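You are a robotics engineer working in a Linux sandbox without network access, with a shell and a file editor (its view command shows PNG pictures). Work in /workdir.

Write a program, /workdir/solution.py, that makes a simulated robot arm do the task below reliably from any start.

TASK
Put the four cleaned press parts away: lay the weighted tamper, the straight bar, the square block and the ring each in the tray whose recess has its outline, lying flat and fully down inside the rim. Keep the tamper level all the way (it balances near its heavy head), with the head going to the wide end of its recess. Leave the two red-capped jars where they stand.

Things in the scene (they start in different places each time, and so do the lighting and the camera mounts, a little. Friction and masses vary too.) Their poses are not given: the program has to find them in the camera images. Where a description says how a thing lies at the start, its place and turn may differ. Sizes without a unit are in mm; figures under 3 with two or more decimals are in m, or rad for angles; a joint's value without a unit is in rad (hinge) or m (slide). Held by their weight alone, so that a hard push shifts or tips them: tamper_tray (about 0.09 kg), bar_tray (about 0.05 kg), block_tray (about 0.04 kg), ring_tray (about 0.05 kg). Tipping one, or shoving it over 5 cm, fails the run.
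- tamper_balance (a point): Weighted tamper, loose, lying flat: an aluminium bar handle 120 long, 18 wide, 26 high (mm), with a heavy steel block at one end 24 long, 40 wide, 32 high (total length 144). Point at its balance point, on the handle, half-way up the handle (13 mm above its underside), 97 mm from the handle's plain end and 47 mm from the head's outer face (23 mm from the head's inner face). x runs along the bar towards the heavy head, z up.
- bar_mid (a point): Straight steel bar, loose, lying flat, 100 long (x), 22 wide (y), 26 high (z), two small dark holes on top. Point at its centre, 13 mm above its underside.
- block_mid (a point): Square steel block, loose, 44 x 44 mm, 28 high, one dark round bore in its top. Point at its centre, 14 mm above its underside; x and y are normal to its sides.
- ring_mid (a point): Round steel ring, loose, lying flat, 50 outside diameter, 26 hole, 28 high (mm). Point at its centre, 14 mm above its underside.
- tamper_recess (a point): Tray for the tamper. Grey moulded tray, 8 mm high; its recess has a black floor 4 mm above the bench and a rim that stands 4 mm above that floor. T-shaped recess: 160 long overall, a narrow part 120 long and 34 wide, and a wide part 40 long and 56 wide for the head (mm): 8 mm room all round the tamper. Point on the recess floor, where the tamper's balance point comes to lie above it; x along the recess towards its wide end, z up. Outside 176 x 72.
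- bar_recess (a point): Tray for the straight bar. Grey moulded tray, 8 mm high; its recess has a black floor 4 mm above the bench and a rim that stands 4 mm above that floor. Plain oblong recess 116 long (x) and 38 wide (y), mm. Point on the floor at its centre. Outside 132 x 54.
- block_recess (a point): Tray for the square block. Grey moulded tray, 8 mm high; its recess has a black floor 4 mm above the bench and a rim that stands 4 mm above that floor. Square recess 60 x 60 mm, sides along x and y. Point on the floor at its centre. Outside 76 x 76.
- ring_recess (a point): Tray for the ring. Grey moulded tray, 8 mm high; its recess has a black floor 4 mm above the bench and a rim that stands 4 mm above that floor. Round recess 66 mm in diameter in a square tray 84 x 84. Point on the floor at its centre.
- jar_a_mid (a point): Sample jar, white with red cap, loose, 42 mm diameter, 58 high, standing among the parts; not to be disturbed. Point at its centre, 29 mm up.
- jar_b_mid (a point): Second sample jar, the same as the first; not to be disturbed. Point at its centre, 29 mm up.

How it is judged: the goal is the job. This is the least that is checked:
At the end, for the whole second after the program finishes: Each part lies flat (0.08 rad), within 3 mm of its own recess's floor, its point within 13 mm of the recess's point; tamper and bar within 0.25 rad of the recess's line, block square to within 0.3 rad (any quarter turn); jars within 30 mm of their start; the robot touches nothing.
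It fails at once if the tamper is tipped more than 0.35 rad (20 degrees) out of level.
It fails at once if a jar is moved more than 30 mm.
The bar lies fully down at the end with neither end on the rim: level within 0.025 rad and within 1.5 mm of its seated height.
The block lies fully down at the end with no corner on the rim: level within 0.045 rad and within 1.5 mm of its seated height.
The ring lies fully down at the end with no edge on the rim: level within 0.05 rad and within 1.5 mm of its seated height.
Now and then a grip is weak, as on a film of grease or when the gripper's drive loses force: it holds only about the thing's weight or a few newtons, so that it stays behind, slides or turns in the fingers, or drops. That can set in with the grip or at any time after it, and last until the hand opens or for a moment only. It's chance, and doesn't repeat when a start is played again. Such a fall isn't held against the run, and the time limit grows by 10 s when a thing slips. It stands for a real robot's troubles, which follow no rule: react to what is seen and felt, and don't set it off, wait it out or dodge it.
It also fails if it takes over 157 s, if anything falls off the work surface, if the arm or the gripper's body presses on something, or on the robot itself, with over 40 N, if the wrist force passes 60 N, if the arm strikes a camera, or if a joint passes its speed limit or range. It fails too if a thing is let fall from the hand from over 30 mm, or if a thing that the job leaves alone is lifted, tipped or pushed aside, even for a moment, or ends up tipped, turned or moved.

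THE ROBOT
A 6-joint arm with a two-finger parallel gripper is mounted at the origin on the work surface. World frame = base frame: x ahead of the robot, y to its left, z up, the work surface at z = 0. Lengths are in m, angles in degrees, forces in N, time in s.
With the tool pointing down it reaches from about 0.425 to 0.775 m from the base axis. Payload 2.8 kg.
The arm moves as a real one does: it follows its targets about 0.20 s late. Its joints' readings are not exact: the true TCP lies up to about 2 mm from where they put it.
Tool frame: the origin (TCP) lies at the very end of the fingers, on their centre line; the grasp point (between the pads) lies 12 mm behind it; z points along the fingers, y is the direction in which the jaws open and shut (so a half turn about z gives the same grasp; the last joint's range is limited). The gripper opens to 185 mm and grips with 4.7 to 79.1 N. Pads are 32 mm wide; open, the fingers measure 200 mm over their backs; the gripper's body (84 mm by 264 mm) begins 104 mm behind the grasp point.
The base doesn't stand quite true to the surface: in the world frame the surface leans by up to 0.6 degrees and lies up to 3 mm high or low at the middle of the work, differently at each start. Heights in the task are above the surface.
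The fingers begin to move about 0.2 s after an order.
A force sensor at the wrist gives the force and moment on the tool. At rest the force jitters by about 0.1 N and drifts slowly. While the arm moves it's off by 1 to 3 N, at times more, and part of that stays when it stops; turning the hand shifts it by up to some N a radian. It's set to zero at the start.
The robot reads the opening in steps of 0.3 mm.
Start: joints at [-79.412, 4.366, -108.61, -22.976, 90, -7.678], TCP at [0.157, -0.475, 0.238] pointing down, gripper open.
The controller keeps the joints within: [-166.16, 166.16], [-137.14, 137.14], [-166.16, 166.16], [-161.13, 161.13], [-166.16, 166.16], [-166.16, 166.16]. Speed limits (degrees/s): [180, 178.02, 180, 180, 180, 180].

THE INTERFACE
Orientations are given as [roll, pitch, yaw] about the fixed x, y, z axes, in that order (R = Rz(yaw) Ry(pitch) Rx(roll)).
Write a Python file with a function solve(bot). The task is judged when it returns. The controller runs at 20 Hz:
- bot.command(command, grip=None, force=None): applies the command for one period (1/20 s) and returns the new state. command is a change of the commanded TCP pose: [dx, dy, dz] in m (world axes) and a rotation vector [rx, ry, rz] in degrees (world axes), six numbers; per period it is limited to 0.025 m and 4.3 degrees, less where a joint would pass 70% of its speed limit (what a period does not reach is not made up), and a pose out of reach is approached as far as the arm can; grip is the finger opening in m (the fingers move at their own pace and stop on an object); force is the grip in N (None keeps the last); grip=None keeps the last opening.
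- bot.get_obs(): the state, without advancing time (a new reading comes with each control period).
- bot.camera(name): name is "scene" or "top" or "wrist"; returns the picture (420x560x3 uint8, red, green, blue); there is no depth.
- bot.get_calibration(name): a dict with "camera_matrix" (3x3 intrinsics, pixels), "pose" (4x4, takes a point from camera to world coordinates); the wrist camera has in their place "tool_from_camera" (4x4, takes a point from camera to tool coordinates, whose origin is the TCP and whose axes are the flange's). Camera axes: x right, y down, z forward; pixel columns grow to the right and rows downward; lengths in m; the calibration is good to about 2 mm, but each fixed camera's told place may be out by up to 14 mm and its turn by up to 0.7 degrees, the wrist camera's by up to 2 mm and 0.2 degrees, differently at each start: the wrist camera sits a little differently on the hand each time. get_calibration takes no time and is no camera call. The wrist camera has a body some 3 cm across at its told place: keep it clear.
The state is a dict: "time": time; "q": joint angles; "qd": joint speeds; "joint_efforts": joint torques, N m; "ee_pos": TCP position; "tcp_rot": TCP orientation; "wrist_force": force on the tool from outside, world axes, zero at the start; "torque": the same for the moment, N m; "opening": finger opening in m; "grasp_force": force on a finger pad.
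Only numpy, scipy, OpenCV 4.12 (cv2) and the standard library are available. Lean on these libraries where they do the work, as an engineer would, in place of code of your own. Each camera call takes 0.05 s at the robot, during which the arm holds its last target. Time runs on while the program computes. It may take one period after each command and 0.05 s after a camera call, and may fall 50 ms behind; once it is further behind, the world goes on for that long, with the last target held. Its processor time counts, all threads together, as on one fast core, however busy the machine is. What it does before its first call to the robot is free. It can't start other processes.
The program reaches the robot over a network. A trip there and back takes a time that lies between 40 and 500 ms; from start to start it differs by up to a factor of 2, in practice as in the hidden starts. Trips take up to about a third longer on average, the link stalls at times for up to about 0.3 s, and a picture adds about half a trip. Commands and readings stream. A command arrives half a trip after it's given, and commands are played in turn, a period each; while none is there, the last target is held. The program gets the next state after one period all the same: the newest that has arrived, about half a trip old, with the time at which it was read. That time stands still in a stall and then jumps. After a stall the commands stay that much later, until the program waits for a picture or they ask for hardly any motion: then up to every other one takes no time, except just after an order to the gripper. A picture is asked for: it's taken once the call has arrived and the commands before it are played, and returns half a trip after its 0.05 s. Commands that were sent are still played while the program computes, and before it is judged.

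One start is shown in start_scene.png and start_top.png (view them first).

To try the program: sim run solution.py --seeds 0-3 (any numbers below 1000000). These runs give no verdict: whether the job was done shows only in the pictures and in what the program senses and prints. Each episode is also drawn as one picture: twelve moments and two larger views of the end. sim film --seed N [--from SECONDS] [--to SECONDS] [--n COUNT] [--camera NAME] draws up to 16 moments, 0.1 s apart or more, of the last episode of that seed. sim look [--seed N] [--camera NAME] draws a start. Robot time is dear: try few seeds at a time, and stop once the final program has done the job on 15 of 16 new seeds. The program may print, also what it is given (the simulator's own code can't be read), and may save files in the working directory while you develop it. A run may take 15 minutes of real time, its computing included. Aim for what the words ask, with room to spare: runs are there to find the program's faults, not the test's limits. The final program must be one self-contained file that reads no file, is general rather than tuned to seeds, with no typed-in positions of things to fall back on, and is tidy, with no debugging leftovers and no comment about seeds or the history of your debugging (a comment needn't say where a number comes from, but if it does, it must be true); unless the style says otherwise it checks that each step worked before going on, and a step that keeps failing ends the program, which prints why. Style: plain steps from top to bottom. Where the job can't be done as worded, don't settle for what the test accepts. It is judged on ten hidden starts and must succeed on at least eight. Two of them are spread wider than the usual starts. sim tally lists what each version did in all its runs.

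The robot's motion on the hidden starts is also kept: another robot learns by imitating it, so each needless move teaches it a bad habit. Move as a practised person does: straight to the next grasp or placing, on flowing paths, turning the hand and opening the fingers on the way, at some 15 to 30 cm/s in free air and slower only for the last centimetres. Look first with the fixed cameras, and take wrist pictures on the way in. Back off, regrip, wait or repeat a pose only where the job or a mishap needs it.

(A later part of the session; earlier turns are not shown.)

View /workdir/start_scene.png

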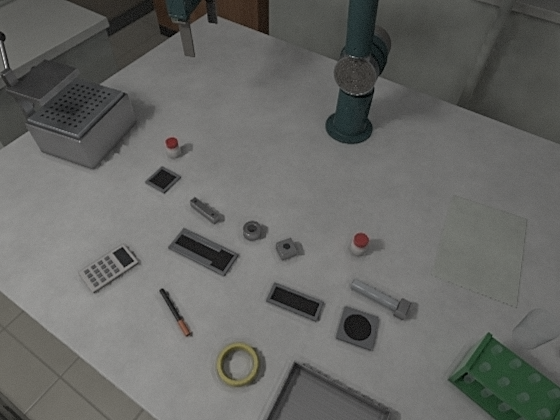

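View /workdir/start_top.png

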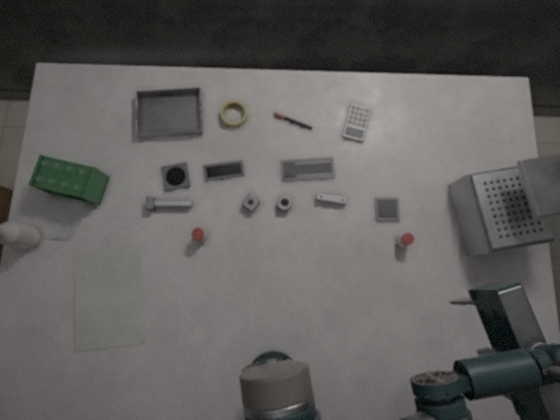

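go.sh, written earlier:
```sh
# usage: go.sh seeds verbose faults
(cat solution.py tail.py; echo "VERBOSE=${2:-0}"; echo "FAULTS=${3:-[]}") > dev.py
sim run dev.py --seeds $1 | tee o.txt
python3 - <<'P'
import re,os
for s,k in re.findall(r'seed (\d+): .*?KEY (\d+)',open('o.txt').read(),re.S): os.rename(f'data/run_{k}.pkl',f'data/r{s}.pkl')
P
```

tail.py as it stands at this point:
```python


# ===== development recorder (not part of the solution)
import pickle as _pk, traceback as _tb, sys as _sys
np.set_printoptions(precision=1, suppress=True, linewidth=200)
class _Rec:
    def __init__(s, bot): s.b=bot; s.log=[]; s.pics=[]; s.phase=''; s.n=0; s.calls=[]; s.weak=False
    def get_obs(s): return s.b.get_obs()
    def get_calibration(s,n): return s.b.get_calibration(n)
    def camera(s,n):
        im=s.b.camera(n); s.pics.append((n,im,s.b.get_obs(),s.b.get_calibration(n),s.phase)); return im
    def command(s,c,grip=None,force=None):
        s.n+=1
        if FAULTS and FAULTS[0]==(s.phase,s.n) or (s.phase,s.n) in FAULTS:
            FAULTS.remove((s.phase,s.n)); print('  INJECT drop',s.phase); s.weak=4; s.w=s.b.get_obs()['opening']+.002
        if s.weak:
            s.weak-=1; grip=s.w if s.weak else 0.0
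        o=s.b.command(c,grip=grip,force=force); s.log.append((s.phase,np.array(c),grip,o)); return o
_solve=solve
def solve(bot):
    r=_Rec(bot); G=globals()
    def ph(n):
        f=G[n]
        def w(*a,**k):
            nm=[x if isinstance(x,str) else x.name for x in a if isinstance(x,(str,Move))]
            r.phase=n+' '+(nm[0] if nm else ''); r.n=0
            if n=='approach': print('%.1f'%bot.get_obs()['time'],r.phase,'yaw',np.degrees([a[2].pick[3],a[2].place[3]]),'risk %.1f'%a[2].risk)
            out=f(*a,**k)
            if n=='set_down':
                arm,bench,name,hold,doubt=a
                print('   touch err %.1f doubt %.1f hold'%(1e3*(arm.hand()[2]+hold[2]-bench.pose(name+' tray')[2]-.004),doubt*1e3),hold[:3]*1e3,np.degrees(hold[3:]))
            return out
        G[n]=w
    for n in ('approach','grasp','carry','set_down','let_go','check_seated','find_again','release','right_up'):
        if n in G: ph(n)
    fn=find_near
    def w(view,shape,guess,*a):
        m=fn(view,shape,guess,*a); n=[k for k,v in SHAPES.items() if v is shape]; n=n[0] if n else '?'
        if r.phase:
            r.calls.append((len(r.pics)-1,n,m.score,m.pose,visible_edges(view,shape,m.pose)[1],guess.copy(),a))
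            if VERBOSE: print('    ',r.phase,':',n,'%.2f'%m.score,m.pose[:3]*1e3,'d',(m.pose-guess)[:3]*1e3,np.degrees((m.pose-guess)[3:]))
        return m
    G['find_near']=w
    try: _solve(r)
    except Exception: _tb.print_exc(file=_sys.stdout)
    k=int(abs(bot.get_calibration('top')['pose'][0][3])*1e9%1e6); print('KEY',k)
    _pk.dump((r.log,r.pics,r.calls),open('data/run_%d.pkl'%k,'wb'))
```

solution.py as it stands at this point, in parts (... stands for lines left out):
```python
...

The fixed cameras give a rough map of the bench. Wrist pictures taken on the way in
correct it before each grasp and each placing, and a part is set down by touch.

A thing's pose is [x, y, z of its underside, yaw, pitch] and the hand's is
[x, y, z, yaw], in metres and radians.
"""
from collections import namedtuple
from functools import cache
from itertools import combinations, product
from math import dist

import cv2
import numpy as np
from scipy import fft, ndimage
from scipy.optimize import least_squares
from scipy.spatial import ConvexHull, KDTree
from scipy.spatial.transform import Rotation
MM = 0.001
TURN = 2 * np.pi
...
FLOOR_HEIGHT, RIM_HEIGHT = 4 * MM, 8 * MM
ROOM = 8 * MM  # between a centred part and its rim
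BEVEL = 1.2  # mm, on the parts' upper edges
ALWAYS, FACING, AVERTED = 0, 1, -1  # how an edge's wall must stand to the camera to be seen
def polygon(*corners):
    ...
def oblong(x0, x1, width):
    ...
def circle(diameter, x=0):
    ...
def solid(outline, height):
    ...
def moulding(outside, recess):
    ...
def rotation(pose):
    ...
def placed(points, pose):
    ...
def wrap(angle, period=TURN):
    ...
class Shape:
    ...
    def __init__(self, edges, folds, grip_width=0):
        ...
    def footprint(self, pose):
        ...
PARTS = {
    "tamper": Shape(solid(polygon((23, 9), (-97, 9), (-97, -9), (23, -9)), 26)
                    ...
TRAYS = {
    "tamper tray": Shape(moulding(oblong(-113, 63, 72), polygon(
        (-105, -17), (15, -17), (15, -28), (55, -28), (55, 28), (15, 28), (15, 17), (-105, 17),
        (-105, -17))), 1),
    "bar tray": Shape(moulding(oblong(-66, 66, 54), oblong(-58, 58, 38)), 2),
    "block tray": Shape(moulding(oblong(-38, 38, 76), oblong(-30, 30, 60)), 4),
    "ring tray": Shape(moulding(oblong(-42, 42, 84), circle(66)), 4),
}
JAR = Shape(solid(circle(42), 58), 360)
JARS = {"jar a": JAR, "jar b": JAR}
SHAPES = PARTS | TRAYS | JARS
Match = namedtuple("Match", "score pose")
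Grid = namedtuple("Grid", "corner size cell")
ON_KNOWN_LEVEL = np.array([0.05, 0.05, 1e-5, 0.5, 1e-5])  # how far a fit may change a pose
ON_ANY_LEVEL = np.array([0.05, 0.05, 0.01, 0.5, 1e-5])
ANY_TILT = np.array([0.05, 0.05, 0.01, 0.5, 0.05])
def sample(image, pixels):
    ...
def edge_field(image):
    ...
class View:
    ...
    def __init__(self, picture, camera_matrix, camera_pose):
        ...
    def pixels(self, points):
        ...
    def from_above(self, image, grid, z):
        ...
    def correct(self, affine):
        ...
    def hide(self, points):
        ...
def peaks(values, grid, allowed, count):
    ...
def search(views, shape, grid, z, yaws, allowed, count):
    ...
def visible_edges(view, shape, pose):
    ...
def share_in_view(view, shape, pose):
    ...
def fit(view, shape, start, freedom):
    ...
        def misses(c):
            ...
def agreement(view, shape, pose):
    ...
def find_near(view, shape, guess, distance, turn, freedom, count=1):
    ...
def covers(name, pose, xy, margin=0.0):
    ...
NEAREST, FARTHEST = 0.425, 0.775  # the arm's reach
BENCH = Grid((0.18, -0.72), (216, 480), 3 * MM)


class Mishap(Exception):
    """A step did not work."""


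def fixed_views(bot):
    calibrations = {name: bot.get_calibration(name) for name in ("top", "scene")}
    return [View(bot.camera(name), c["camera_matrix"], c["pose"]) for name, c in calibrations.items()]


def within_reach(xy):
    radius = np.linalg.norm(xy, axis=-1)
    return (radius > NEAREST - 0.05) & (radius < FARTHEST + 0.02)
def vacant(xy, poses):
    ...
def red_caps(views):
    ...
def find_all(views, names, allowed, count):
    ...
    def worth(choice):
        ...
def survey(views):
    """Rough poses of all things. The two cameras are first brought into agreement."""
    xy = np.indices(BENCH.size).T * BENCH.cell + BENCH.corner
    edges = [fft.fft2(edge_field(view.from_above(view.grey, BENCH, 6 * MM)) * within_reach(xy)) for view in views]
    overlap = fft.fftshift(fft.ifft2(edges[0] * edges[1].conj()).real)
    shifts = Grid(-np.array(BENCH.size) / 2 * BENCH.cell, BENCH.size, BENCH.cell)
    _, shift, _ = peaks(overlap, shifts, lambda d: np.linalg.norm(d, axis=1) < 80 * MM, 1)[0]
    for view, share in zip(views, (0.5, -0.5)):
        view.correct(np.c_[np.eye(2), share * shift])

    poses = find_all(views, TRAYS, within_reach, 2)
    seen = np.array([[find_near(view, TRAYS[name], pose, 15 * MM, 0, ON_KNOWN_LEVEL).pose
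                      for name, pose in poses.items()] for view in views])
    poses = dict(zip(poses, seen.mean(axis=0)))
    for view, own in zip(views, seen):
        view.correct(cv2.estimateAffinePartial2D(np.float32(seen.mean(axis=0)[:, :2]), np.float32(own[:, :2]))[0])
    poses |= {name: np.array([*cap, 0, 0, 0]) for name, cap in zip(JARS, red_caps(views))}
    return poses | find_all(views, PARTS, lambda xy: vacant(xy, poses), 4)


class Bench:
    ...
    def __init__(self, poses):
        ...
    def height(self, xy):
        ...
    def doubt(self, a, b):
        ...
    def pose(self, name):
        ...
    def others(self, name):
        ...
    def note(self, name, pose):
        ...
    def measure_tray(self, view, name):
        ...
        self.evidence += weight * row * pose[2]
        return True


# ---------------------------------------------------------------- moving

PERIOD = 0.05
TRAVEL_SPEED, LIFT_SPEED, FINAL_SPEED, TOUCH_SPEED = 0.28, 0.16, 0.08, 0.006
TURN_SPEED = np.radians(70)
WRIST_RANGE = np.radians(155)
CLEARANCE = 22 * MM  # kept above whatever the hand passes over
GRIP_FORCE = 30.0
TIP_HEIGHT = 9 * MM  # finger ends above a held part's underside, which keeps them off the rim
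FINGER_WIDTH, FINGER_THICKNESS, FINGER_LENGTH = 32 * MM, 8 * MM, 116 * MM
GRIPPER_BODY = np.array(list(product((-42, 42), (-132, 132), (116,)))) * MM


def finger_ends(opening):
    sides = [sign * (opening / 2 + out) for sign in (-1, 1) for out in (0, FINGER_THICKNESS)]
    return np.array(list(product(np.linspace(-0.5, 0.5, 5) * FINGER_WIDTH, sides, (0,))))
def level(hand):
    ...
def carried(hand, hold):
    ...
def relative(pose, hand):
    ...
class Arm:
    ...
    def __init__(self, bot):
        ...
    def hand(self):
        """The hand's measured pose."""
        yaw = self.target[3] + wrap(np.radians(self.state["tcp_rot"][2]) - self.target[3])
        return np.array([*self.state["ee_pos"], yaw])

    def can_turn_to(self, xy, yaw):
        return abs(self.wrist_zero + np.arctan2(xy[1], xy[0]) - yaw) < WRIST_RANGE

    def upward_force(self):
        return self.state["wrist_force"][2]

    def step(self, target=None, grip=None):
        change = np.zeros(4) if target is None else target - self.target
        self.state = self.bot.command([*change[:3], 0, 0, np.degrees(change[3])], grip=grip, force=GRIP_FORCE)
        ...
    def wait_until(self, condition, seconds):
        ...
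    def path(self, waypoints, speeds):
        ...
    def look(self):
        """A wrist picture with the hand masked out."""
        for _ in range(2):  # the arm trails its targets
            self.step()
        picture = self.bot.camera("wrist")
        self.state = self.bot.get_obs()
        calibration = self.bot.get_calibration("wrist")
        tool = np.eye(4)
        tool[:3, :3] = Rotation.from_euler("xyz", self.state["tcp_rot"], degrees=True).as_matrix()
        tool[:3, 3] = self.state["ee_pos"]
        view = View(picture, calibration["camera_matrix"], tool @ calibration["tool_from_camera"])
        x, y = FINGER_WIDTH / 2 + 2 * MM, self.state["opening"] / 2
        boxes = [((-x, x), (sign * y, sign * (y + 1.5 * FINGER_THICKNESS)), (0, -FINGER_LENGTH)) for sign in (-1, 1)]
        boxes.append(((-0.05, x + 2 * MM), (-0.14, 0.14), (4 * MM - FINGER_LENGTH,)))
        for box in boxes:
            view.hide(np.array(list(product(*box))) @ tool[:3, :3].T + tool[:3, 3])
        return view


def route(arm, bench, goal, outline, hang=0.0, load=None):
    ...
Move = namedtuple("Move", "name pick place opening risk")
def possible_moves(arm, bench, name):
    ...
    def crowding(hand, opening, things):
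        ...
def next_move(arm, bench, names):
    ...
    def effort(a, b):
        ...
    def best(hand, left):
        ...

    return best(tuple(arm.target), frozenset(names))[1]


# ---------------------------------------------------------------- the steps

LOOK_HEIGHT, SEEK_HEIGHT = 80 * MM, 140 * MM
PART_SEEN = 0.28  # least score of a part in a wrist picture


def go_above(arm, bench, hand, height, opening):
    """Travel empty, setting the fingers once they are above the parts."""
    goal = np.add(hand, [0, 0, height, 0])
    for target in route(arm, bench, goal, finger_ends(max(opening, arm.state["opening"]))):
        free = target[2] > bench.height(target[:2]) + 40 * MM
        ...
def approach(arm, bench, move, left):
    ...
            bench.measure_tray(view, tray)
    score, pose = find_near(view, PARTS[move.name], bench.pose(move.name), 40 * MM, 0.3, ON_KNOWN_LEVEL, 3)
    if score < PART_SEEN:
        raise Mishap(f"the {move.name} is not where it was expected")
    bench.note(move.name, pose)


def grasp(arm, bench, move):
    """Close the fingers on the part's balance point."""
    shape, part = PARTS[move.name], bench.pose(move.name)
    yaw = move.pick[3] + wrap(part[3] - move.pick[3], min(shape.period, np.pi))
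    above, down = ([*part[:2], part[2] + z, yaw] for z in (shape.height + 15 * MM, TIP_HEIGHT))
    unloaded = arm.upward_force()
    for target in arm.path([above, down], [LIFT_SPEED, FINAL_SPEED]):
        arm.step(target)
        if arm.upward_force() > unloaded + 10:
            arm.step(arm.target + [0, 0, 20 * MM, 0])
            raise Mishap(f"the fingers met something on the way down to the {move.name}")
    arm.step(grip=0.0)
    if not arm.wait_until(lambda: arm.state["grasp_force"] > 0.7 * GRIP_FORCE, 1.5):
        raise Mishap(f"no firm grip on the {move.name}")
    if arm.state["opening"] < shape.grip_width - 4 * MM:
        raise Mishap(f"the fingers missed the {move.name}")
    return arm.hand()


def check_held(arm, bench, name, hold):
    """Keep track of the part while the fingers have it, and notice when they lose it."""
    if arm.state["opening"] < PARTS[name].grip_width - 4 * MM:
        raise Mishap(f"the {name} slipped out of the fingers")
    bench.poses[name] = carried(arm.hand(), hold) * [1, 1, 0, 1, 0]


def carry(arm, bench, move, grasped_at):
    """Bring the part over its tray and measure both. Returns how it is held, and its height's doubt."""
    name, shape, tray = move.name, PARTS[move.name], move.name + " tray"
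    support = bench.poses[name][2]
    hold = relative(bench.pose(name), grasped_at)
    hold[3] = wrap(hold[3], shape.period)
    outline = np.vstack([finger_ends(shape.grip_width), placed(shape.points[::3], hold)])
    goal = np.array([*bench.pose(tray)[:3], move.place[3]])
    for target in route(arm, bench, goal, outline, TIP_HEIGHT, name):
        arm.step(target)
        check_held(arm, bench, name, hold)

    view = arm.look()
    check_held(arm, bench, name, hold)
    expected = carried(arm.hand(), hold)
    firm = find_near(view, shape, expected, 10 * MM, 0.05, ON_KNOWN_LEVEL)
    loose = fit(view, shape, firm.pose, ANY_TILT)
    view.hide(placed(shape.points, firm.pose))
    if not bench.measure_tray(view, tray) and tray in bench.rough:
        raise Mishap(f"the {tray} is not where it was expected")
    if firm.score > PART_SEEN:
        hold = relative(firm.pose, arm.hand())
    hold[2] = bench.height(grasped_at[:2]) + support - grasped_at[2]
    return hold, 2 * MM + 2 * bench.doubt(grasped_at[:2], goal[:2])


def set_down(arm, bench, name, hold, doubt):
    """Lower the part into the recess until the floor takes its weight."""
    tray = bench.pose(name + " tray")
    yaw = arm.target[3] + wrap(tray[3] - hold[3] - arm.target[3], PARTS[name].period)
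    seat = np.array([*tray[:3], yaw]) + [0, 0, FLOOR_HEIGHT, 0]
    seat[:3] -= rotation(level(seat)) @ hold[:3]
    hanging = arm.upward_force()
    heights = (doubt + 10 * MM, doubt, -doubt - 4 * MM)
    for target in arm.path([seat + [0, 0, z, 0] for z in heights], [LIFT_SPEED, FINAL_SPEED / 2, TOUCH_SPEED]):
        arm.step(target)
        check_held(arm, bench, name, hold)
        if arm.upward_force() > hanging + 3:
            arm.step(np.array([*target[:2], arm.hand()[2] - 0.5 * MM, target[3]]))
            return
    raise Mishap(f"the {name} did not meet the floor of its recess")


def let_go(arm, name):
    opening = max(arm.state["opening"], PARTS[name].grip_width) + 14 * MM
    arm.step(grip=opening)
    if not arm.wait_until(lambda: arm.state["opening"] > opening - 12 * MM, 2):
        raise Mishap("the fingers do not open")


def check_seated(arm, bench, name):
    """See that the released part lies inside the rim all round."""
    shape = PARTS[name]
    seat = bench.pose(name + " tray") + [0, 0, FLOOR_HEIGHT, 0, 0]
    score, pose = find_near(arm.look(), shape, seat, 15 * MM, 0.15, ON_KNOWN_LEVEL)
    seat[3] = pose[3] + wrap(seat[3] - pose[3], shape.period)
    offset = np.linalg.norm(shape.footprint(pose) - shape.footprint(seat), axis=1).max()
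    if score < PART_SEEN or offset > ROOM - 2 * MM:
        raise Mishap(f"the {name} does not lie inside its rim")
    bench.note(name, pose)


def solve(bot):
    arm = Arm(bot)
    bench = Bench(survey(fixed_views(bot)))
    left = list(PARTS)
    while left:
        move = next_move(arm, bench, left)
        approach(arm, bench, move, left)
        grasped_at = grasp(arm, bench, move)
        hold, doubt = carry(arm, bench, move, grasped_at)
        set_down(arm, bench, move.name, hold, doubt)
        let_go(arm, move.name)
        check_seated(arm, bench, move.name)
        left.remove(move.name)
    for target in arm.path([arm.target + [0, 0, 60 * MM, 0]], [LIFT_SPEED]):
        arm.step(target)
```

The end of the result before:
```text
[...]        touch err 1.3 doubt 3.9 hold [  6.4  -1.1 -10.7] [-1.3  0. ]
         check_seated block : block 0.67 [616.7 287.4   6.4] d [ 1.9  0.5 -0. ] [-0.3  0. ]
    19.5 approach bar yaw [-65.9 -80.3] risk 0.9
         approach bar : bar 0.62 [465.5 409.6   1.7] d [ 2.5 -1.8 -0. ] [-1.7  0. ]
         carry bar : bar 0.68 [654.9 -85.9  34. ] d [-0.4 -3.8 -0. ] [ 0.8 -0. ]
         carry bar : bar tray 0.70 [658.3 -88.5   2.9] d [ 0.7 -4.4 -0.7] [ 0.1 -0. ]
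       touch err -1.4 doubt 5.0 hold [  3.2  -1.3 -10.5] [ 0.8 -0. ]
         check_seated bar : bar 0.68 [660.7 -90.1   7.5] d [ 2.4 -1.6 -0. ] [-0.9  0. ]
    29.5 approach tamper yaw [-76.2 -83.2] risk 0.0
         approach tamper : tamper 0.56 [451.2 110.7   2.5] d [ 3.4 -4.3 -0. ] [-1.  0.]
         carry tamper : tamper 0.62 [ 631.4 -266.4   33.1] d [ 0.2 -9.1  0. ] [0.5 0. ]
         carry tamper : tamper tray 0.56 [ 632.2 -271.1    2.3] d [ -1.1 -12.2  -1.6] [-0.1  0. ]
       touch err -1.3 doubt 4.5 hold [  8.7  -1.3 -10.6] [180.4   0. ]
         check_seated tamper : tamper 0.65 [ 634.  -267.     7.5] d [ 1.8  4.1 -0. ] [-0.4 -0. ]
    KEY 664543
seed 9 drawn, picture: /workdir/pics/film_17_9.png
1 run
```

```bash
cd /workdir; cat > show.py <<'E'
import pickle,sys,cv2,numpy as np
log,pics,calls=pickle.load(open(f'data/r{sys.argv[1]}.pkl','rb'))
a,b=(int(sys.argv[2]),int(sys.argv[3])) if len(sys.argv)>2 else (2,14)
R=[]
for i,(n,im,o,c,ph) in list(enumerate(pics))[a:b]:
    im=cv2.convertScaleAbs(im,alpha=1.2)
    for k,nm,sc,p,px,*_ in calls:
        if k==i:
            for u in px: im[int(u[1]+.5),int(u[0]+.5)]=(0,255,0) if 'tray' in nm else (255,0,0)
    cv2.putText(im,f'{i} {ph} {o["time"]:.1f}',(5,15),0,.5,(0,0,255),1); R.append(im[:325])
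R+=[R[0]*0]*(-len(R)%3)
cv2.imwrite('m.png',np.vstack([np.hstack(R[k:k+3]) for k in range(0,len(R),3)])[...,::-1])
E
cat > tr.py <<'E'
import pickle,sys,numpy as np
np.set_printoptions(precision=1,suppress=True,linewidth=200)
log,pics,calls=pickle.load(open(f'data/r{sys.argv[1]}.pkl','rb'))
p=log[0][3]['ee_pos'].copy(); st=int(sys.argv[4]) if len(sys.argv)>4 else 1
for i,(ph,c,g,o) in enumerate(log):
    p=p+c[:3]
    if float(sys.argv[2])<=o['time']<=float(sys.argv[3]) and i%st==0: print('%.2f'%o['time'],ph[:8],p*1e3,o['ee_pos']*1e3,'op %.1f gf %.1f'%(o['opening']*1e3,o['grasp_force']),o['wrist_force'],o['torque']*100)
E
python3 show.py 9; python3 tr.py 9 30.8 41 2
```

View /workdir/m.png

View /workdir/pics/film_17_9.png

```text
30.81 approach [476.6  87.4  79.3] [569.8  -2.2  68.9] op 42.1 gf 0.0 [ 0.3 -0.7  0.7] [ 1.  -0.9 -0.5]
30.91 approach [460.1 103.1  81.4] [549.7  17.1  71.5] op 42.1 gf 0.0 [ 0.6 -0.8  0.2] [ 0.7 -0.7  0.9]
31.01 approach [450.7 111.9  82.6] [529.5  36.4  74.1] op 42.1 gf 0.0 [-0.1 -0.7  0.2] [0.1 0.5 0.2]
31.13 approach [448.  114.5  82.9] [504.3  60.5  77.2] op 42.1 gf 0.0 [-0.1 -0.4  1. ] [2.3 0.2 0.4]
31.23 approach [447.9 114.6  82.9] [486.4  77.5  79.5] op 42.1 gf 0.0 [-0.5  0.6  0.2] [ 3.7  2.9 -0.7]
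31.72 grasp ta [447.9 114.6  82.8] [448.8 113.3  83.2] op 42.1 gf 0.0 [-0.3 -0.3 -0.3] [ 0.6 -0.  -0.3]
31.81 grasp ta [448.1 114.3  80.4] [448.4 113.8  83.1] op 42.1 gf 0.0 [-0.3 -0.3 -0.1] [2.2 0.4 0. ]
31.88 grasp ta [448.9 113.3  72.5] [448.2 114.   83.1] op 42.1 gf 0.0 [-0.2 -0.5 -0.3] [ 0.9 -0.4 -0.2]
32.02 grasp ta [450.1 111.8  60.2] [448.1 114.3  83.2] op 42.1 gf 0.0 [-0.  -0.5 -0.4] [ 1.1 -0.1 -0.9]
32.13 grasp ta [450.9 110.8  48.2] [449.  114.4  83.8] op 42.1 gf 0.0 [-0.  -0.2  0.3] [-0.3  1.1 -0.3]
32.24 grasp ta [451.2 110.4  38.8] [450.4 114.5  80.5] op 42.1 gf 0.0 [-0.4 -0.5  0.9] [1.3 0.9 0.7]
32.30 grasp ta [451.3 110.4  30.7] [450.5 114.6  75.4] op 42.1 gf 0.0 [-0.4 -0.6  0.6] [0.1 0.  0.3]
32.43 grasp ta [451.3 110.4  22.9] [450.4 114.   60.6] op 42.1 gf 0.0 [-0.2 -0.5 -0.3] [ 0.1  0.6 -1. ]
32.52 grasp ta [451.3 110.4  16.5] [450.5 113.4  52. ] op 42.1 gf 0.0 [-1.  -0.1 -0.4] [ 0.4 -0.1  0.7]
32.61 grasp ta [451.3 110.4  13. ] [451.1 113.1  45.3] op 42.1 gf 0.0 [-0.4  0.4  0. ] [ 1.   0.2 -0.3]
32.73 grasp ta [451.3 110.4  12. ] [451.3 112.8  35. ] op 42.1 gf 0.0 [-0.1 -0.8 -0.4] [1.1 0.6 0.2]
32.83 grasp ta [451.3 110.4  11.9] [451.2 112.7  28.1] op 42.1 gf 0.0 [ 0.2 -0.6 -0.7] [ 1.3 -0.6  0.3]
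32.93 grasp ta [451.3 110.4  11.9] [451.  112.5  20.8] op 42.1 gf 0.0 [-0.3 -0.6 -0.7] [ 0.9 -0.8 -0.9]
33.03 grasp ta [451.3 110.4  11.9] [450.9 111.8  16. ] op 42.1 gf 0.0 [ 0.  -0.  -0.5] [0.8 0.1 0.8]
33.11 grasp ta [451.3 110.4  11.9] [450.9 111.3  14.1] op 42.1 gf 0.0 [-0.3 -0.6 -0.6] [ 1.4  0.5 -1. ]
33.23 grasp ta [451.3 110.4  11.9] [451.3 110.8  13.1] op 39.0 gf 0.0 [ 0.1 -0.6 -0.3] [-0.1 -2.4 -0.6]
33.33 grasp ta [451.3 110.4  11.9] [451.7 110.5  13. ] op 21.5 gf 0.0 [ 1.7 -0.3  0. ] [  1.2 -18.1   0.3]
33.43 carry ta [451.3 110.4  12.1] [451.8 110.4  13. ] op 17.8 gf 30.0 [-1.5 -0.1  3.8] [ 8.3 34.8 -1. ]
33.50 carry ta [451.3 110.4  14.6] [451.8 110.4  13. ] op 17.8 gf 30.0 [-1.6 -0.   5.1] [ 9.1 41.2  0.2]
33.64 carry ta [451.4 110.   22.6] [451.9 110.4  13. ] op 17.8 gf 30.0 [-1.8 -0.   6. ] [ 9.8 47.2 -0.9]
33.74 carry ta [453.2 106.4  36.7] [451.9 110.4  13. ] op 17.8 gf 30.0 [-1.7 -0.   6.2] [10.8 46.4 -1.1]
33.83 carry ta [458.3  96.1  53.9] [451.9 110.4  13. ] op 17.8 gf 30.0 [-1.3  0.   5.2] [10.6 39.1 -0.8]
33.92 carry ta [466.5  79.5  71.3] [450.  110.1  13.2] op 17.8 gf 30.0 [ 0.  -0.3 -3.8] [4.2 1.1 0.4]
34.03 carry ta [476.5  59.   84.7] [447.  108.7  19. ] op 17.8 gf 30.0 [-1.   0.6 -4.3] [7.  5.8 0.5]
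34.11 carry ta [487.8  36.1  91.1] [447.5 106.1  27.3] op 17.8 gf 30.0 [-0.8  0.4 -3.4] [11.   8.   0.1]
34.23 carry ta [500.   11.5  92.5] [453.3  96.7  45. ] op 17.8 gf 30.0 [-0.6 -0.2 -3. ] [13.7  4.9  0. ]
34.33 carry ta [512.3 -13.6  92.5] [462.3  81.5  62.8] op 17.8 gf 30.0 [-0.2 -0.3 -2.8] [11.1  1.1  0.1]
34.42 carry ta [524.7 -38.7  91.8] [471.6  64.7  75.5] op 17.8 gf 30.0 [-0.4  0.3 -1.9] [7.6 2.4 0.8]
34.52 carry ta [536.9 -63.6  89.2] [482.6  43.4  84.1] op 17.8 gf 30.0 [-0.3  0.3 -2. ] [ 5.9 -0.4 -0.3]
34.58 carry ta [549.1 -88.2  84.4] [488.3  31.9  86.9] op 17.8 gf 30.0 [-0.6 -0.3 -2.6] [ 6.9  0.6 -0.1]
34.73 carry ta [ 561.2 -112.8   78.7] [506.7  -4.4  91.5] op 17.8 gf 30.0 [ 0.2 -0.1 -1.5] [ 1.1  1.  -0.8]
34.82 carry ta [ 573.3 -137.3   72.7] [517.8 -27.   91.2] op 17.8 gf 30.0 [-0.4 -1.2 -2.2] [ 0.9  0.8 -0.1]
34.93 carry ta [ 585.4 -161.9   66.8] [532.  -55.9  88.8] op 17.8 gf 30.0 [-0.5 -0.6 -2.4] [ 1.2 -0.7 -1.3]
35.04 carry ta [ 597.5 -186.4   60.9] [545.2 -82.6  84.4] op 17.8 gf 30.0 [-0.7 -1.2 -2.8] [0.9 0.1 0.1]
35.10 carry ta [ 609.5 -211.    55. ] [552.1 -96.9  81.4] op 17.8 gf 30.0 [-0.7 -0.5 -2.9] [ 0.7 -1.4  0.2]
35.23 carry ta [ 620.9 -234.1   49.4] [ 567.2 -127.5   74.2] op 17.8 gf 30.0 [-0.6 -0.5 -3. ] [ 1.8  0.2 -0.1]
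35.31 carry ta [ 629.1 -250.7   45.4] [ 577.2 -148.    69.4] op 17.8 gf 30.0 [ 0.4  0.1 -2. ] [ 0.8 -0.1  0.8]
35.38 carry ta [ 632.8 -258.1   43.6] [ 586.3 -166.3   64.9] op 17.8 gf 30.0 [-0.  -0.3 -3.2] [ 0.4  0.  -0.1]
35.54 carry ta [ 633.4 -259.4   43.3] [ 605.4 -204.9   55.5] op 17.8 gf 30.0 [-1.2 -0.8 -3.2] [-4.6 -3.2  0.5]
35.62 carry ta [ 633.4 -259.4   43.3] [ 614.5 -223.6   51. ] op 17.8 gf 30.0 [-0.6 -1.9 -3.4] [-9.7 -6.8 -0.8]
36.12 set_down [ 633.3 -259.6   42.6] [ 632.7 -258.3   43.9] op 17.8 gf 30.0 [-0.3 -0.6 -2.9] [ 0.6 -0.8  0.1]
36.22 set_down [ 633.1 -260.6   39.2] [ 633.1 -258.7   43.9] op 17.8 gf 30.0 [-0.4 -0.4 -3. ] [ 1.5  0.1 -0.3]
36.29 set_down [ 632.8 -261.9   33.6] [ 633.2 -258.9   43.8] op 17.8 gf 30.0 [-0.3 -0.4 -3. ] [ 0.5  0.6 -0.7]
36.42 set_down [ 632.7 -262.6   28.2] [ 633.2 -259.2   43.3] op 17.8 gf 30.0 [-0.2 -0.6 -2.5] [ 0.9 -1.2  0.6]
36.45 set_down [ 632.6 -262.8   24.8] [ 633.  -259.3   42.8] op 17.8 gf 30.0 [-0.5 -0.9 -2.4] [ 0.2 -2.   0.5]
36.45 set_down [ 632.6 -262.8   22.9] [ 633.  -259.3   42.8] op 17.8 gf 30.0 [-0.5 -0.9 -2.4] [ 0.2 -2.   0.5]
36.72 set_down [ 632.6 -262.8   22. ] [ 633.1 -262.    34.2] op 17.8 gf 30.0 [-0.3 -0.6 -3.3] [-0.1  0.3 -0.3]
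36.79 set_down [ 632.6 -262.8   21.4] [ 633.3 -262.5   32.7] op 17.8 gf 30.0 [-0.4 -0.6 -3.3] [ 0.7  0.6 -1.1]
36.89 set_down [ 632.6 -262.8   20.8] [ 634.1 -263.3   31.6] op 17.8 gf 30.0 [ 0.  -0.6 -2.7] [1.  0.2 0. ]
37.01 set_down [ 632.6 -262.8   20.2] [ 634.1 -263.5   28.4] op 17.8 gf 30.0 [-0.3 -0.9 -2.6] [ 0.  -0.5 -1.3]
37.09 set_down [ 632.6 -262.8   19.6] [ 633.3 -263.2   25.5] op 17.8 gf 30.0 [-0.5 -0.4 -3. ] [1.7 1.4 0. ]
37.20 set_down [ 632.6 -262.8   19. ] [ 632.9 -262.9   23.3] op 17.8 gf 30.0 [-0.4 -0.6 -3.1] [ 1.4  0.8 -0.6]
37.32 set_down [ 632.6 -262.8   18.4] [ 632.9 -263.    22.3] op 17.8 gf 30.0 [-0.3 -0.5 -2.9] [ 0.7  0.2 -0.5]
37.42 set_down [ 632.6 -262.8   17.8] [ 632.9 -262.9   21.7] op 17.8 gf 30.0 [-0.3 -0.5 -2.9] [ 1.4  0.3 -0.2]
37.52 set_down [ 632.6 -262.8   17.2] [ 632.8 -262.9   21. ] op 17.8 gf 30.0 [-0.2 -0.7 -2.9] [ 1.   0.4 -0.9]
37.62 set_down [ 632.6 -262.8   16.6] [ 632.7 -262.9   20.3] op 17.8 gf 30.0 [-0.2 -0.8 -3.1] [ 0.2 -0.4 -0.5]
37.72 set_down [ 632.6 -262.8   16. ] [ 632.7 -262.9   19.6] op 17.8 gf 30.0 [-0.2 -0.5 -2.8] [ 0.6  0.2 -1. ]
37.82 set_down [ 632.6 -262.8   15.4] [ 632.7 -262.9   19. ] op 17.8 gf 30.0 [-0.2 -0.7 -3.1] [ 1.8  1.6 -0.5]
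37.88 set_down [ 632.6 -262.8   14.8] [ 632.6 -262.9   18.6] op 17.8 gf 30.0 [-0.2 -0.6 -2.9] [ 1.6 -0.5  0.7]
38.01 set_down [ 632.6 -262.8   14.2] [ 632.7 -262.9   17.8] op 17.8 gf 30.0 [-0.3 -0.5 -3. ] [ 1.2 -0.2 -2. ]
38.10 set_down [ 632.6 -262.8   13.6] [ 632.7 -262.9   17.3] op 17.8 gf 30.0 [-0.4 -0.7 -2.9] [ 1.1  0.8 -0.9]
38.21 set_down [ 632.6 -262.8   13. ] [ 632.9 -263.    16.9] op 17.8 gf 30.0 [-0.5 -0.2 -0.3] [-6.4  7.3 -3.5]
38.31 set_down [ 632.6 -262.8   16.8] [ 633.2 -263.2   16.9] op 17.8 gf 30.0 [-1.4  0.2  3.6] [10.9 33.7 -3.5]
38.42 let_go t [ 632.6 -262.8   16.8] [ 633.6 -263.3   16.8] op 17.8 gf 30.0 [-2.3  0.7  8.1] [28.  59.7 -3.2]
38.50 let_go t [ 632.6 -262.8   16.8] [ 633.9 -263.5   16.9] op 17.8 gf 30.0 [-2.7  1.  10.3] [40.  73.3 -2. ]
38.61 let_go t [ 632.6 -262.8   16.8] [ 634.3 -263.7   16.9] op 17.8 gf 30.1 [-3.2  1.5 13.4] [55.2 91.4 -1.9]
38.72 let_go t [ 632.6 -262.8   16.8] [ 634.5 -263.8   16.8] op 17.8 gf 30.1 [-3.3  1.6 15.2] [62.8 98.8 -1.6]
38.75 let_go t [ 632.6 -262.8   16.8] [ 634.5 -263.8   16.8] op 17.8 gf 30.1 [-3.3  1.6 15.2] [62.5 98.7 -1.5]
38.91 let_go t [ 632.6 -262.8   16.8] [ 634.  -263.7   16.2] op 20.0 gf 0.0 [-1.2 -0.9 -2.1] [-1.8  8.1 -0.7]
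39.01 check_se [ 632.6 -262.8   16.8] [ 633.2 -263.1   15.5] op 30.0 gf 0.0 [-0.3 -0.4  0. ] [ 0.8 -1.  -0.9]
39.59 check_se [ 632.6 -262.8   16.9] [ 632.6 -262.9   17. ] op 32.1 gf 0.0 [-0.3 -0.6 -0.2] [ 0.3  0.  -0.9]
39.68 check_se [ 632.6 -262.8   19.4] [ 632.6 -262.9   17. ] op 32.1 gf 0.0 [-0.5 -0.6 -0.1] [ 1.1 -0.5  0.2]
39.78 check_se [ 632.6 -262.8   27.4] [ 632.6 -262.9   17. ] op 32.1 gf 0.0 [-0.2 -0.7 -0.2] [ 1.2  0.1 -0.8]
39.86 check_se [ 632.6 -262.8   40.9] [ 632.6 -262.8   17. ] op 32.1 gf 0.0 [-0.3 -0.6 -0.2] [-0.3  0.3 -0.1]
39.93 check_se [ 632.6 -262.8   56.3] [ 632.5 -262.8   17.2] op 32.1 gf 0.0 [-0.3 -0.6 -0.4] [-0.7 -1.6 -0.2]
40.09 check_se [ 632.6 -262.8   68.6] [ 631.5 -262.3   19.9] op 32.1 gf 0.0 [-0.1 -0.3 -0.8] [ 0.7 -1.  -0.9]
40.18 check_se [ 632.6 -262.8   75.1] [ 630.2 -261.6   25.5] op 32.1 gf 0.0 [-0.5 -0.3 -1.6] [1.7 0.7 0.7]
40.24 check_se [ 632.6 -262.8   76.7] [ 629.9 -261.4   31.7] op 32.1 gf 0.0 [-1.  -0.6 -1.4] [0.9 2.3 0.8]
```

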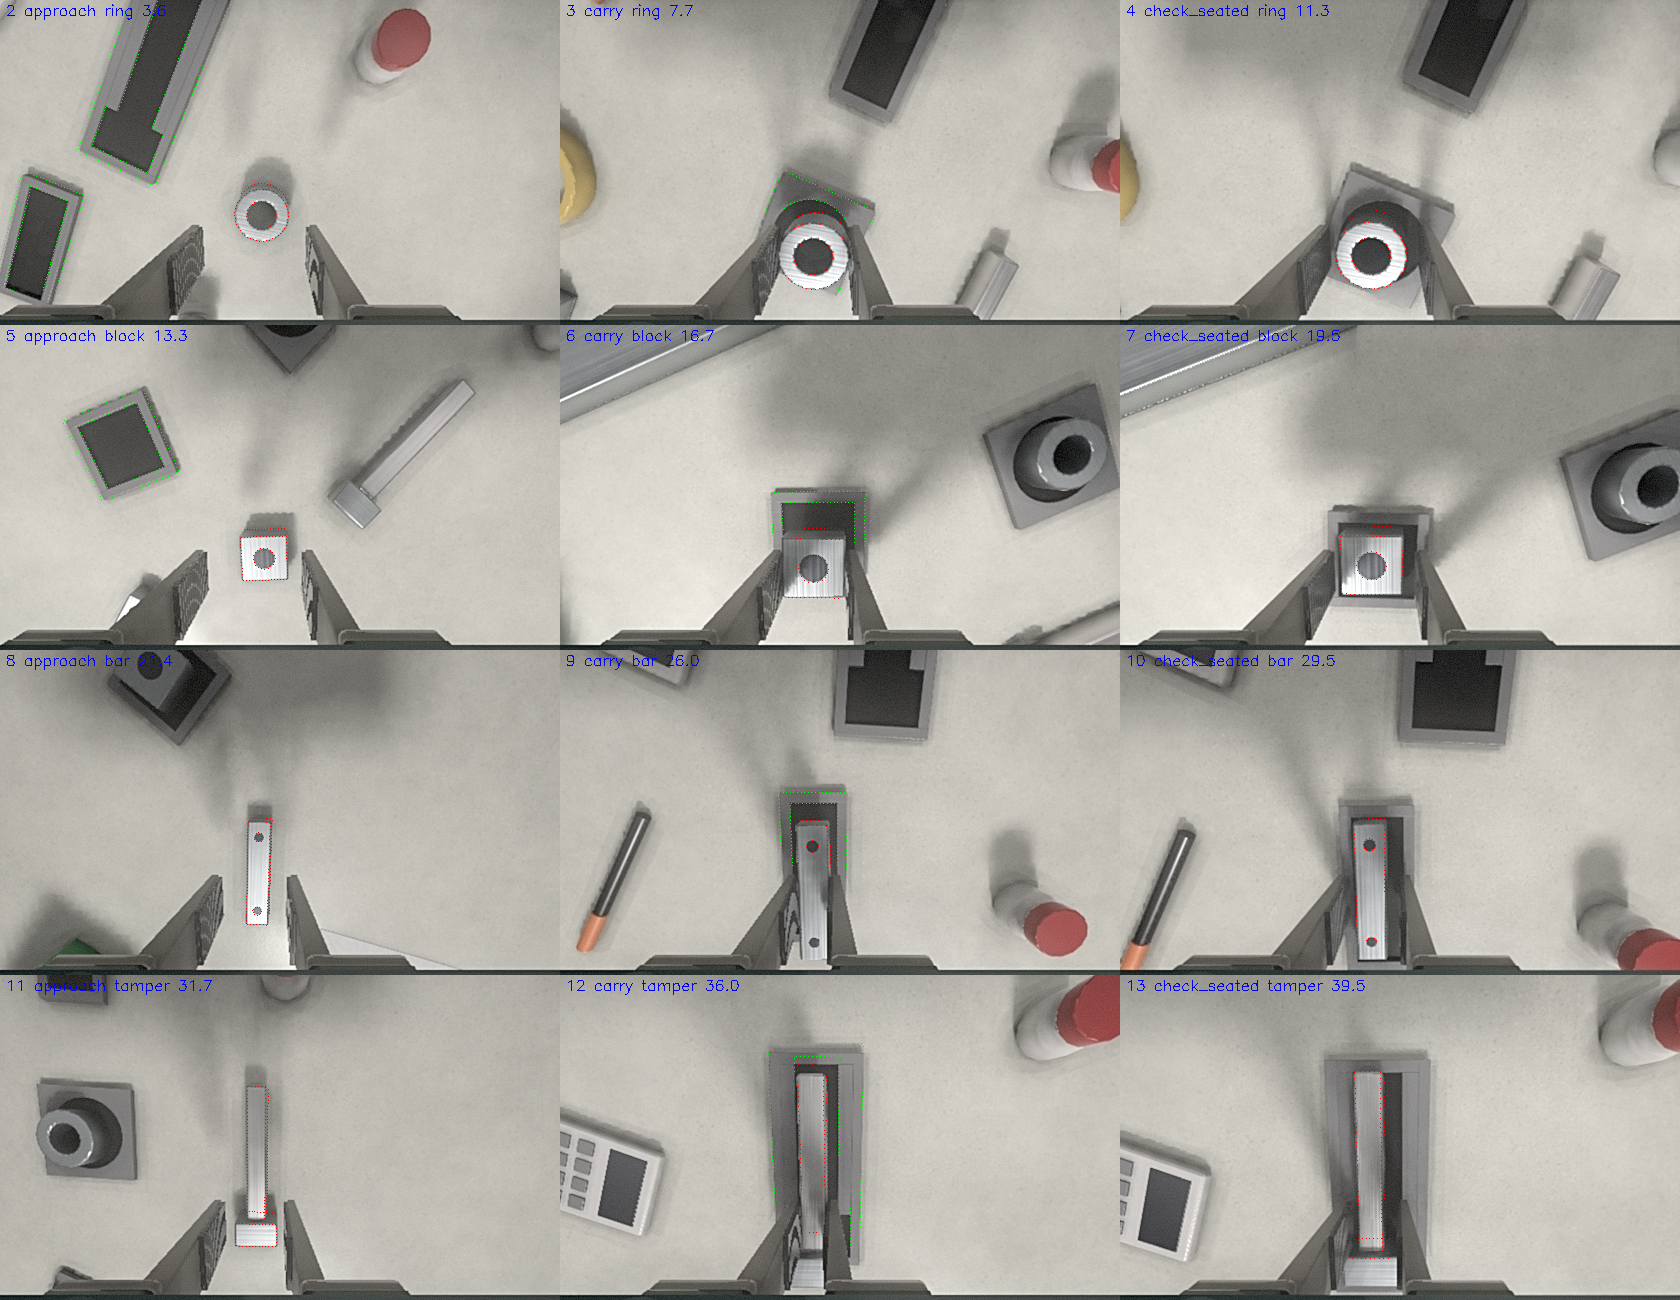

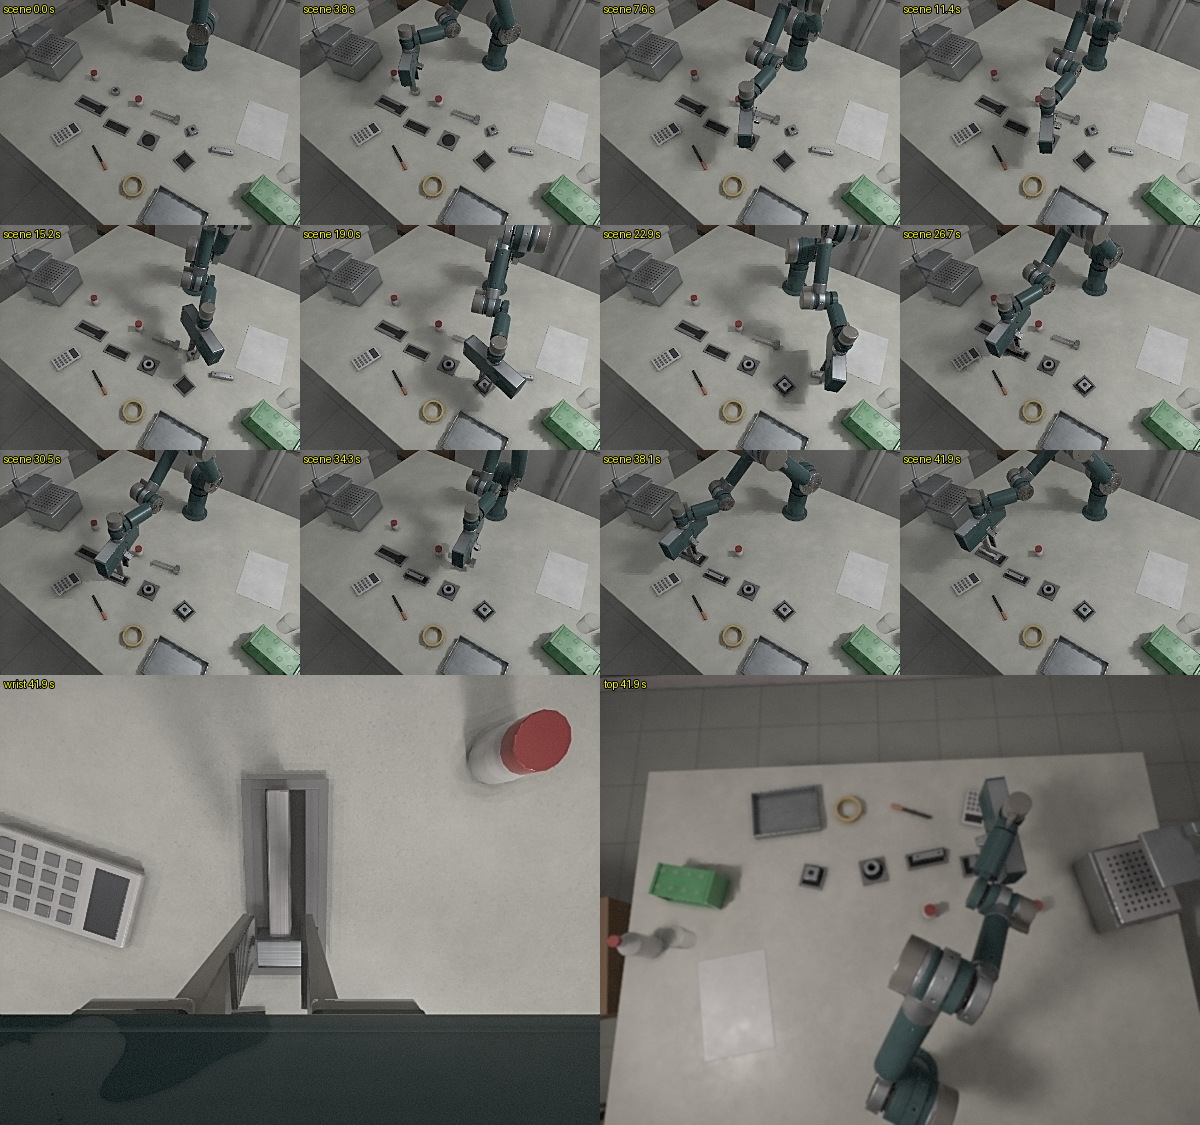

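```bash
cd /workdir; python3 - <<'E'
s=open('solution.py').read()
def rep(a,b):
    global s
    assert s.count(a)==1,a
    s=s.replace(a,b)
rep('''        for _ in range(2):  # the arm trails its targets
            self.step()
''','''        self.wait_until(self.arrived, 1)
''')
rep('''"""A wrist picture with the hand masked out."""''','''"""A wrist picture with the hand masked out. Its pose is only known once the arm has caught up."""''')
rep('''    def upward_force''','''    def arrived(self):
        behind = self.target - self.hand()
        return np.linalg.norm(behind[:3]) < 5 * MM and abs(behind[3]) < np.radians(1.5)

    def upward_force''')
rep("0.08, 0.006","0.08, 0.008")
a=s.index('def grasp(')
s=s[:a]+'''def grasp(arm, bench, move):
    """Close the fingers on the part's balance point."""
    shape, part = PARTS[move.name], bench.pose(move.name)
    yaw = move.pick[3] + wrap(part[3] - move.pick[3], min(shape.period, np.pi))
    above, down = ([*part[:2], part[2] + z, yaw] for z in (shape.height + 20 * MM, TIP_HEIGHT))
    unloaded = arm.upward_force()
    for target in arm.path([above, down], [LIFT_SPEED, FINAL_SPEED]):
        arm.step(target, grip=0.0 if target[2] < down[2] + 0.5 * MM else None)
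        if arm.upward_force() > unloaded + 10:
            arm.stop_pressing()
            raise Mishap(f"the fingers met something on the way down to the {move.name}")
    if not arm.wait_until(lambda: arm.state["grasp_force"] > 0.7 * GRIP_FORCE, 1.5):
        raise Mishap(f"no firm grip on the {move.name}")
    if abs(arm.state["opening"] - shape.grip_width) > 3 * MM and not arm.wait_until(
            lambda: abs(arm.state["opening"] - shape.grip_width) < 3 * MM, 0.5):
        raise Mishap(f"the fingers closed to {arm.state['opening'] / MM:.0f} mm, not the {move.name}'s width")


def check_held(arm, bench, name, hold):
    """Keep track of the part while the fingers have it, and notice when they lose it."""
    if arm.state["opening"] < PARTS[name].grip_width - 5 * MM:
        raise Mishap(f"the {name} slipped out of the fingers")
    bench.poses[name] = carried(arm.hand(), hold) * [1, 1, 0, 1, 0]


def carry(arm, bench, move):
    """Bring the part over its tray and measure both.

    Returns the part's pose relative to the hand, and by how much its height may be out.
    """
    name, shape, tray = move.name, PARTS[move.name], move.name + " tray"
    grasped_at, support = arm.hand(), bench.poses[name][2]
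    hold = relative(bench.pose(name), grasped_at)
    hold[3] = wrap(hold[3], shape.period)
    outline = np.vstack([finger_ends(shape.grip_width), placed(shape.points[::3], hold)])
    goal = np.array([*bench.pose(tray)[:3], move.place[3]])
    for target in route(arm, bench, goal, outline, TIP_HEIGHT, name):
        arm.step(target)
        check_held(arm, bench, name, hold)

    view = arm.look()
    check_held(arm, bench, name, hold)
    firm = find_near(view, shape, carried(arm.hand(), hold), 15 * MM, 0.05, ON_KNOWN_LEVEL)
    view.hide(placed(shape.points, firm.pose))
    bench.measure_tray(view, tray)
    if firm.score > PART_SEEN:
        hold = relative(firm.pose, arm.hand())
    hold[2] = bench.height(grasped_at[:2]) + support - grasped_at[2]
    return hold, 2 * MM + 2 * bench.doubt(grasped_at[:2], goal[:2]) + support


def set_down(arm, bench, name, hold, doubt):
    """Lower the part into the recess until the floor takes its weight."""
    tray = bench.pose(name + " tray")
    yaw = arm.target[3] + wrap(tray[3] - hold[3] - arm.target[3], PARTS[name].period)
    seat = np.array([*tray[:3], yaw]) + [0, 0, FLOOR_HEIGHT, 0]
    seat[:3] -= rotation(level(seat)) @ hold[:3]
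    hanging = arm.upward_force()
    heights = np.minimum([doubt + 10 * MM, doubt, -doubt - 8 * MM], arm.target[2] - seat[2])
    for target in arm.path([seat + [0, 0, z, 0] for z in heights], [FINAL_SPEED, FINAL_SPEED, TOUCH_SPEED]):
        arm.step(target)
        check_held(arm, bench, name, hold)
        if arm.upward_force() > hanging + 3:
            arm.stop_pressing()
            return
    raise Mishap(f"the {name} was not felt to meet the floor of its recess")


def let_go(arm, name):
    arm.step(grip=max(arm.state["opening"], PARTS[name].grip_width) + 14 * MM)
    for _ in range(round(FINGER_DELAY / PERIOD)):
        arm.step()


def is_seated(bench, name):
    """Whether the part lies clear of the rim all round."""
    shape, pose, seat = PARTS[name], bench.pose(name), bench.pose(name + " tray")
    seat[3] = pose[3] + wrap(seat[3] - pose[3], shape.period)
    return np.linalg.norm(shape.footprint(pose) - shape.footprint(seat), axis=1).max() < ROOM - 2 * MM


def check_placing(arm, bench, name):
    """See, while the fingers open, that the part lies inside the rim."""
    view, tray = arm.look(), name + " tray"
    seat = bench.pose(tray) + [0, 0, FLOOR_HEIGHT, 0, 0]
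    score, pose = find_near(view, PARTS[name], seat, 15 * MM, 0.1, ON_KNOWN_LEVEL)
    bench.note(name, pose)
    if not arm.wait_until(lambda: arm.state["opening"] > PARTS[name].grip_width + 5 * MM, 1):
        raise Mishap("the fingers did not open")
    if score < PART_SEEN or tray in bench.rough or not is_seated(bench, name):
        raise Mishap(f"the {name} is not seen to lie inside its rim")


def find_again(arm, bench, name, left):
    """After a mishap, look down on where the part last was, and failing that over the whole bench."""
    shape, guess = PARTS[name], bench.pose(name)
    go_above(arm, bench, (*guess[:3], arm.target[3]), SEEK_HEIGHT, shape.grip_width + 50 * MM)
    view = arm.look()
    for other, pose in bench.others(name).items():
        if other not in TRAYS:
            view.hide(placed(SHAPES[other].points, pose))
    score, pose = find_near(view, shape, guess, 0.12, np.pi, ON_KNOWN_LEVEL, 6)
    if score < PART_SEEN:
        pose = find_all(fixed_views(arm.bot), [name], lambda xy: vacant(xy, bench.others(name)), 4)[name]
    elif any(covers(tray, bench.pose(tray), shape.footprint(pose)).any() for tray in TRAYS):
        pose[2] += (FLOOR_HEIGHT + RIM_HEIGHT) / 2
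        pose = find_near(view, shape, pose, 10 * MM, 0.05, ON_KNOWN_LEVEL).pose
    bench.note(name, pose)


def solve(bot):
    arm = Arm(bot)
    bench = Bench(survey(fixed_views(bot)))
    left, mishaps = list(PARTS), Counter()
    while left:
        move = next_move(arm, bench, [name for name in left if mishaps[name]] or left)
        try:
            approach(arm, bench, move, left)
            grasp(arm, bench, move)
            hold, doubt = carry(arm, bench, move)
            set_down(arm, bench, move.name, hold, doubt)
            let_go(arm, move.name)
            check_placing(arm, bench, move.name)
        except Mishap as mishap:
            print(f"Mishap: {mishap}.")
            mishaps[move.name] += 1
            let_go(arm, move.name)
            if mishaps[move.name] == TRIES:
                raise
            find_again(arm, bench, move.name, left)
        if is_seated(bench, move.name):
            left.remove(move.name)
    for target in arm.path([arm.target + [0, 0, 60 * MM, 0]], [LIFT_SPEED]):
        arm.step(target)
'''
rep("GRIP_FORCE = 30.0\n","GRIP_FORCE = 30.0\nFINGER_DELAY = 0.25\n")
rep("PART_SEEN = 0.28","TRIES = 4\nPART_SEEN = 0.28")
rep("import namedtuple","import Counter, namedtuple")
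# the coarse alignment belongs to taking the fixed views
a=s.index('    xy = np.indices(BENCH.size)'); b=s.index('    poses = find_all(views, TRAYS')
blk=s[a:b]; s=s[:a]+s[b:]
rep('''def fixed_views(bot):
''','''def fixed_views(bot):
    """The two fixed cameras' views, shifted so that they meet half-way on the bench."""
''')
rep('''    return [View(bot.camera(name), c["camera_matrix"], c["pose"]) for name, c in calibrations.items()]
''','''    views = [View(bot.camera(name), c["camera_matrix"], c["pose"]) for name, c in calibrations.items()]
'''+blk.rstrip()+'\n    return views\n')
rep("The two cameras are first brought into agreement.","The trays also serve to line the two views up closely.")
open('solution.py','w').write(s)
E
sed -i "s/'check_seated'/'check_placing'/" tail.py; bash go.sh 0-2 1
```

```text
seed 0: ran (10.39 s, 0.81 s of it while the program computed)
  peaks (forces smoothed over 0.04 s; joint_speed as a share of its limit): {'wrist_N': 14.97, 'joint_speed': 0.21}
  printed:
    1.3 approach bar yaw [-90.5 -85.1] risk 1.2
         approach bar : bar 0.64 [ 491.4 -486.     0. ] d [5.4 2.1 0. ] [0.8 0. ]
         carry bar : bar 0.64 [ 568.4 -224.4   29.1] d [-3.1 -0.5  0. ] [ 4.4 -0. ]
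         carry bar : bar tray 0.50 [ 578.1 -221.4    0. ] d [6. 2. 0.] [-0. -0.]
    Traceback (most recent call last):
      File "/workdir/dev.py", line 767, in solve
        try: _solve(r)
             ~~~~~~^^^
      File "/workdir/dev.py", line 710, in solve
        set_down(arm, bench, move.name, hold, doubt)
        ~~~~~~~~^^^^^^^^^^^^^^^^^^^^^^^^^^^^^^^^^^^^
      File "/workdir/dev.py", line 751, in w
        out=f(*a,**k)
      File "/workdir/dev.py", line 653, in set_down
        arm.stop_pressing()
        ^^^^^^^^^^^^^^^^^
    AttributeError: 'Arm' object has no attribute 'stop_pressing'
    KEY 669284
seed 1: ran (11.98 s, 0.8 s of it while the program computed)
  peaks (forces smoothed over 0.04 s; joint_speed as a share of its limit): {'wrist_N': 25.41, 'joint_speed': 0.28}
  printed:
    1.3 approach bar yaw [-59.7 -92. ] risk 1.0
         approach bar : bar 0.56 [ 559.9 -384.2   -0. ] d [  1.4 -15.2  -0. ] [ 0.3 -0. ]
         carry bar : bar 0.64 [531.4  36.5  29.1] d [2.3 0.2 0. ] [-0.5  0. ]
         carry bar : bar tray 0.77 [531.2  25.8   0.5] d [  2.3 -10.5   0.5] [0.1 0. ]
    Traceback (most recent call last):
      File "/workdir/dev.py", line 767, in solve
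        try: _solve(r)
             ~~~~~~^^^
      File "/workdir/dev.py", line 710, in solve
        set_down(arm, bench, move.name, hold, doubt)
        ~~~~~~~~^^^^^^^^^^^^^^^^^^^^^^^^^^^^^^^^^^^^
      File "/workdir/dev.py", line 751, in w
        out=f(*a,**k)
      File "/workdir/dev.py", line 653, in set_down
        arm.stop_pressing()
        ^^^^^^^^^^^^^^^^^
    AttributeError: 'Arm' object has no attribute 'stop_pressing'
    KEY 871861
seed 2: ran (12.1 s, 0.47 s of it while the program computed)
  peaks (forces smoothed over 0.04 s; joint_speed as a share of its limit): {'wrist_N': 13.61, 'joint_speed': 0.4}
  printed:
    1.0 approach block yaw [-123.6 -102. ] risk 0.2
         approach block : block 0.61 [ 392.1 -316.5    0. ] d [ -8.7 -12.9   0. ] [-1.6 -0. ]
         carry block : block 0.67 [597.  408.5  29.5] d [ 0.2 -0.7 -0. ] [-0.2  0. ]
         carry block : block tray 0.80 [592.3 404.2   1.6] d [-5.1 -5.9  1.6] [ 0.1 -0. ]
    Traceback (most recent call last):
      File "/workdir/dev.py", line 767, in solve
        try: _solve(r)
             ~~~~~~^^^
      File "/workdir/dev.py", line 710, in solve
        set_down(arm, bench, move.name, hold, doubt)
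        ~~~~~~~~^^^^^^^^^^^^^^^^^^^^^^^^^^^^^^^^^^^^
      File "/workdir/dev.py", line 751, in w
        out=f(*a,**k)
      File "/workdir/dev.py", line 653, in set_down
        arm.stop_pressing()
        ^^^^^^^^^^^^^^^^^
    AttributeError: 'Arm' object has no attribute 'stop_pressing'
    KEY 405296
seed 0 drawn, picture: /workdir/pics/film_20_0.png
seed 1 drawn, picture: /workdir/pics/film_20_1.png
seed 2 drawn, picture: /workdir/pics/film_20_2.png
3 run
```

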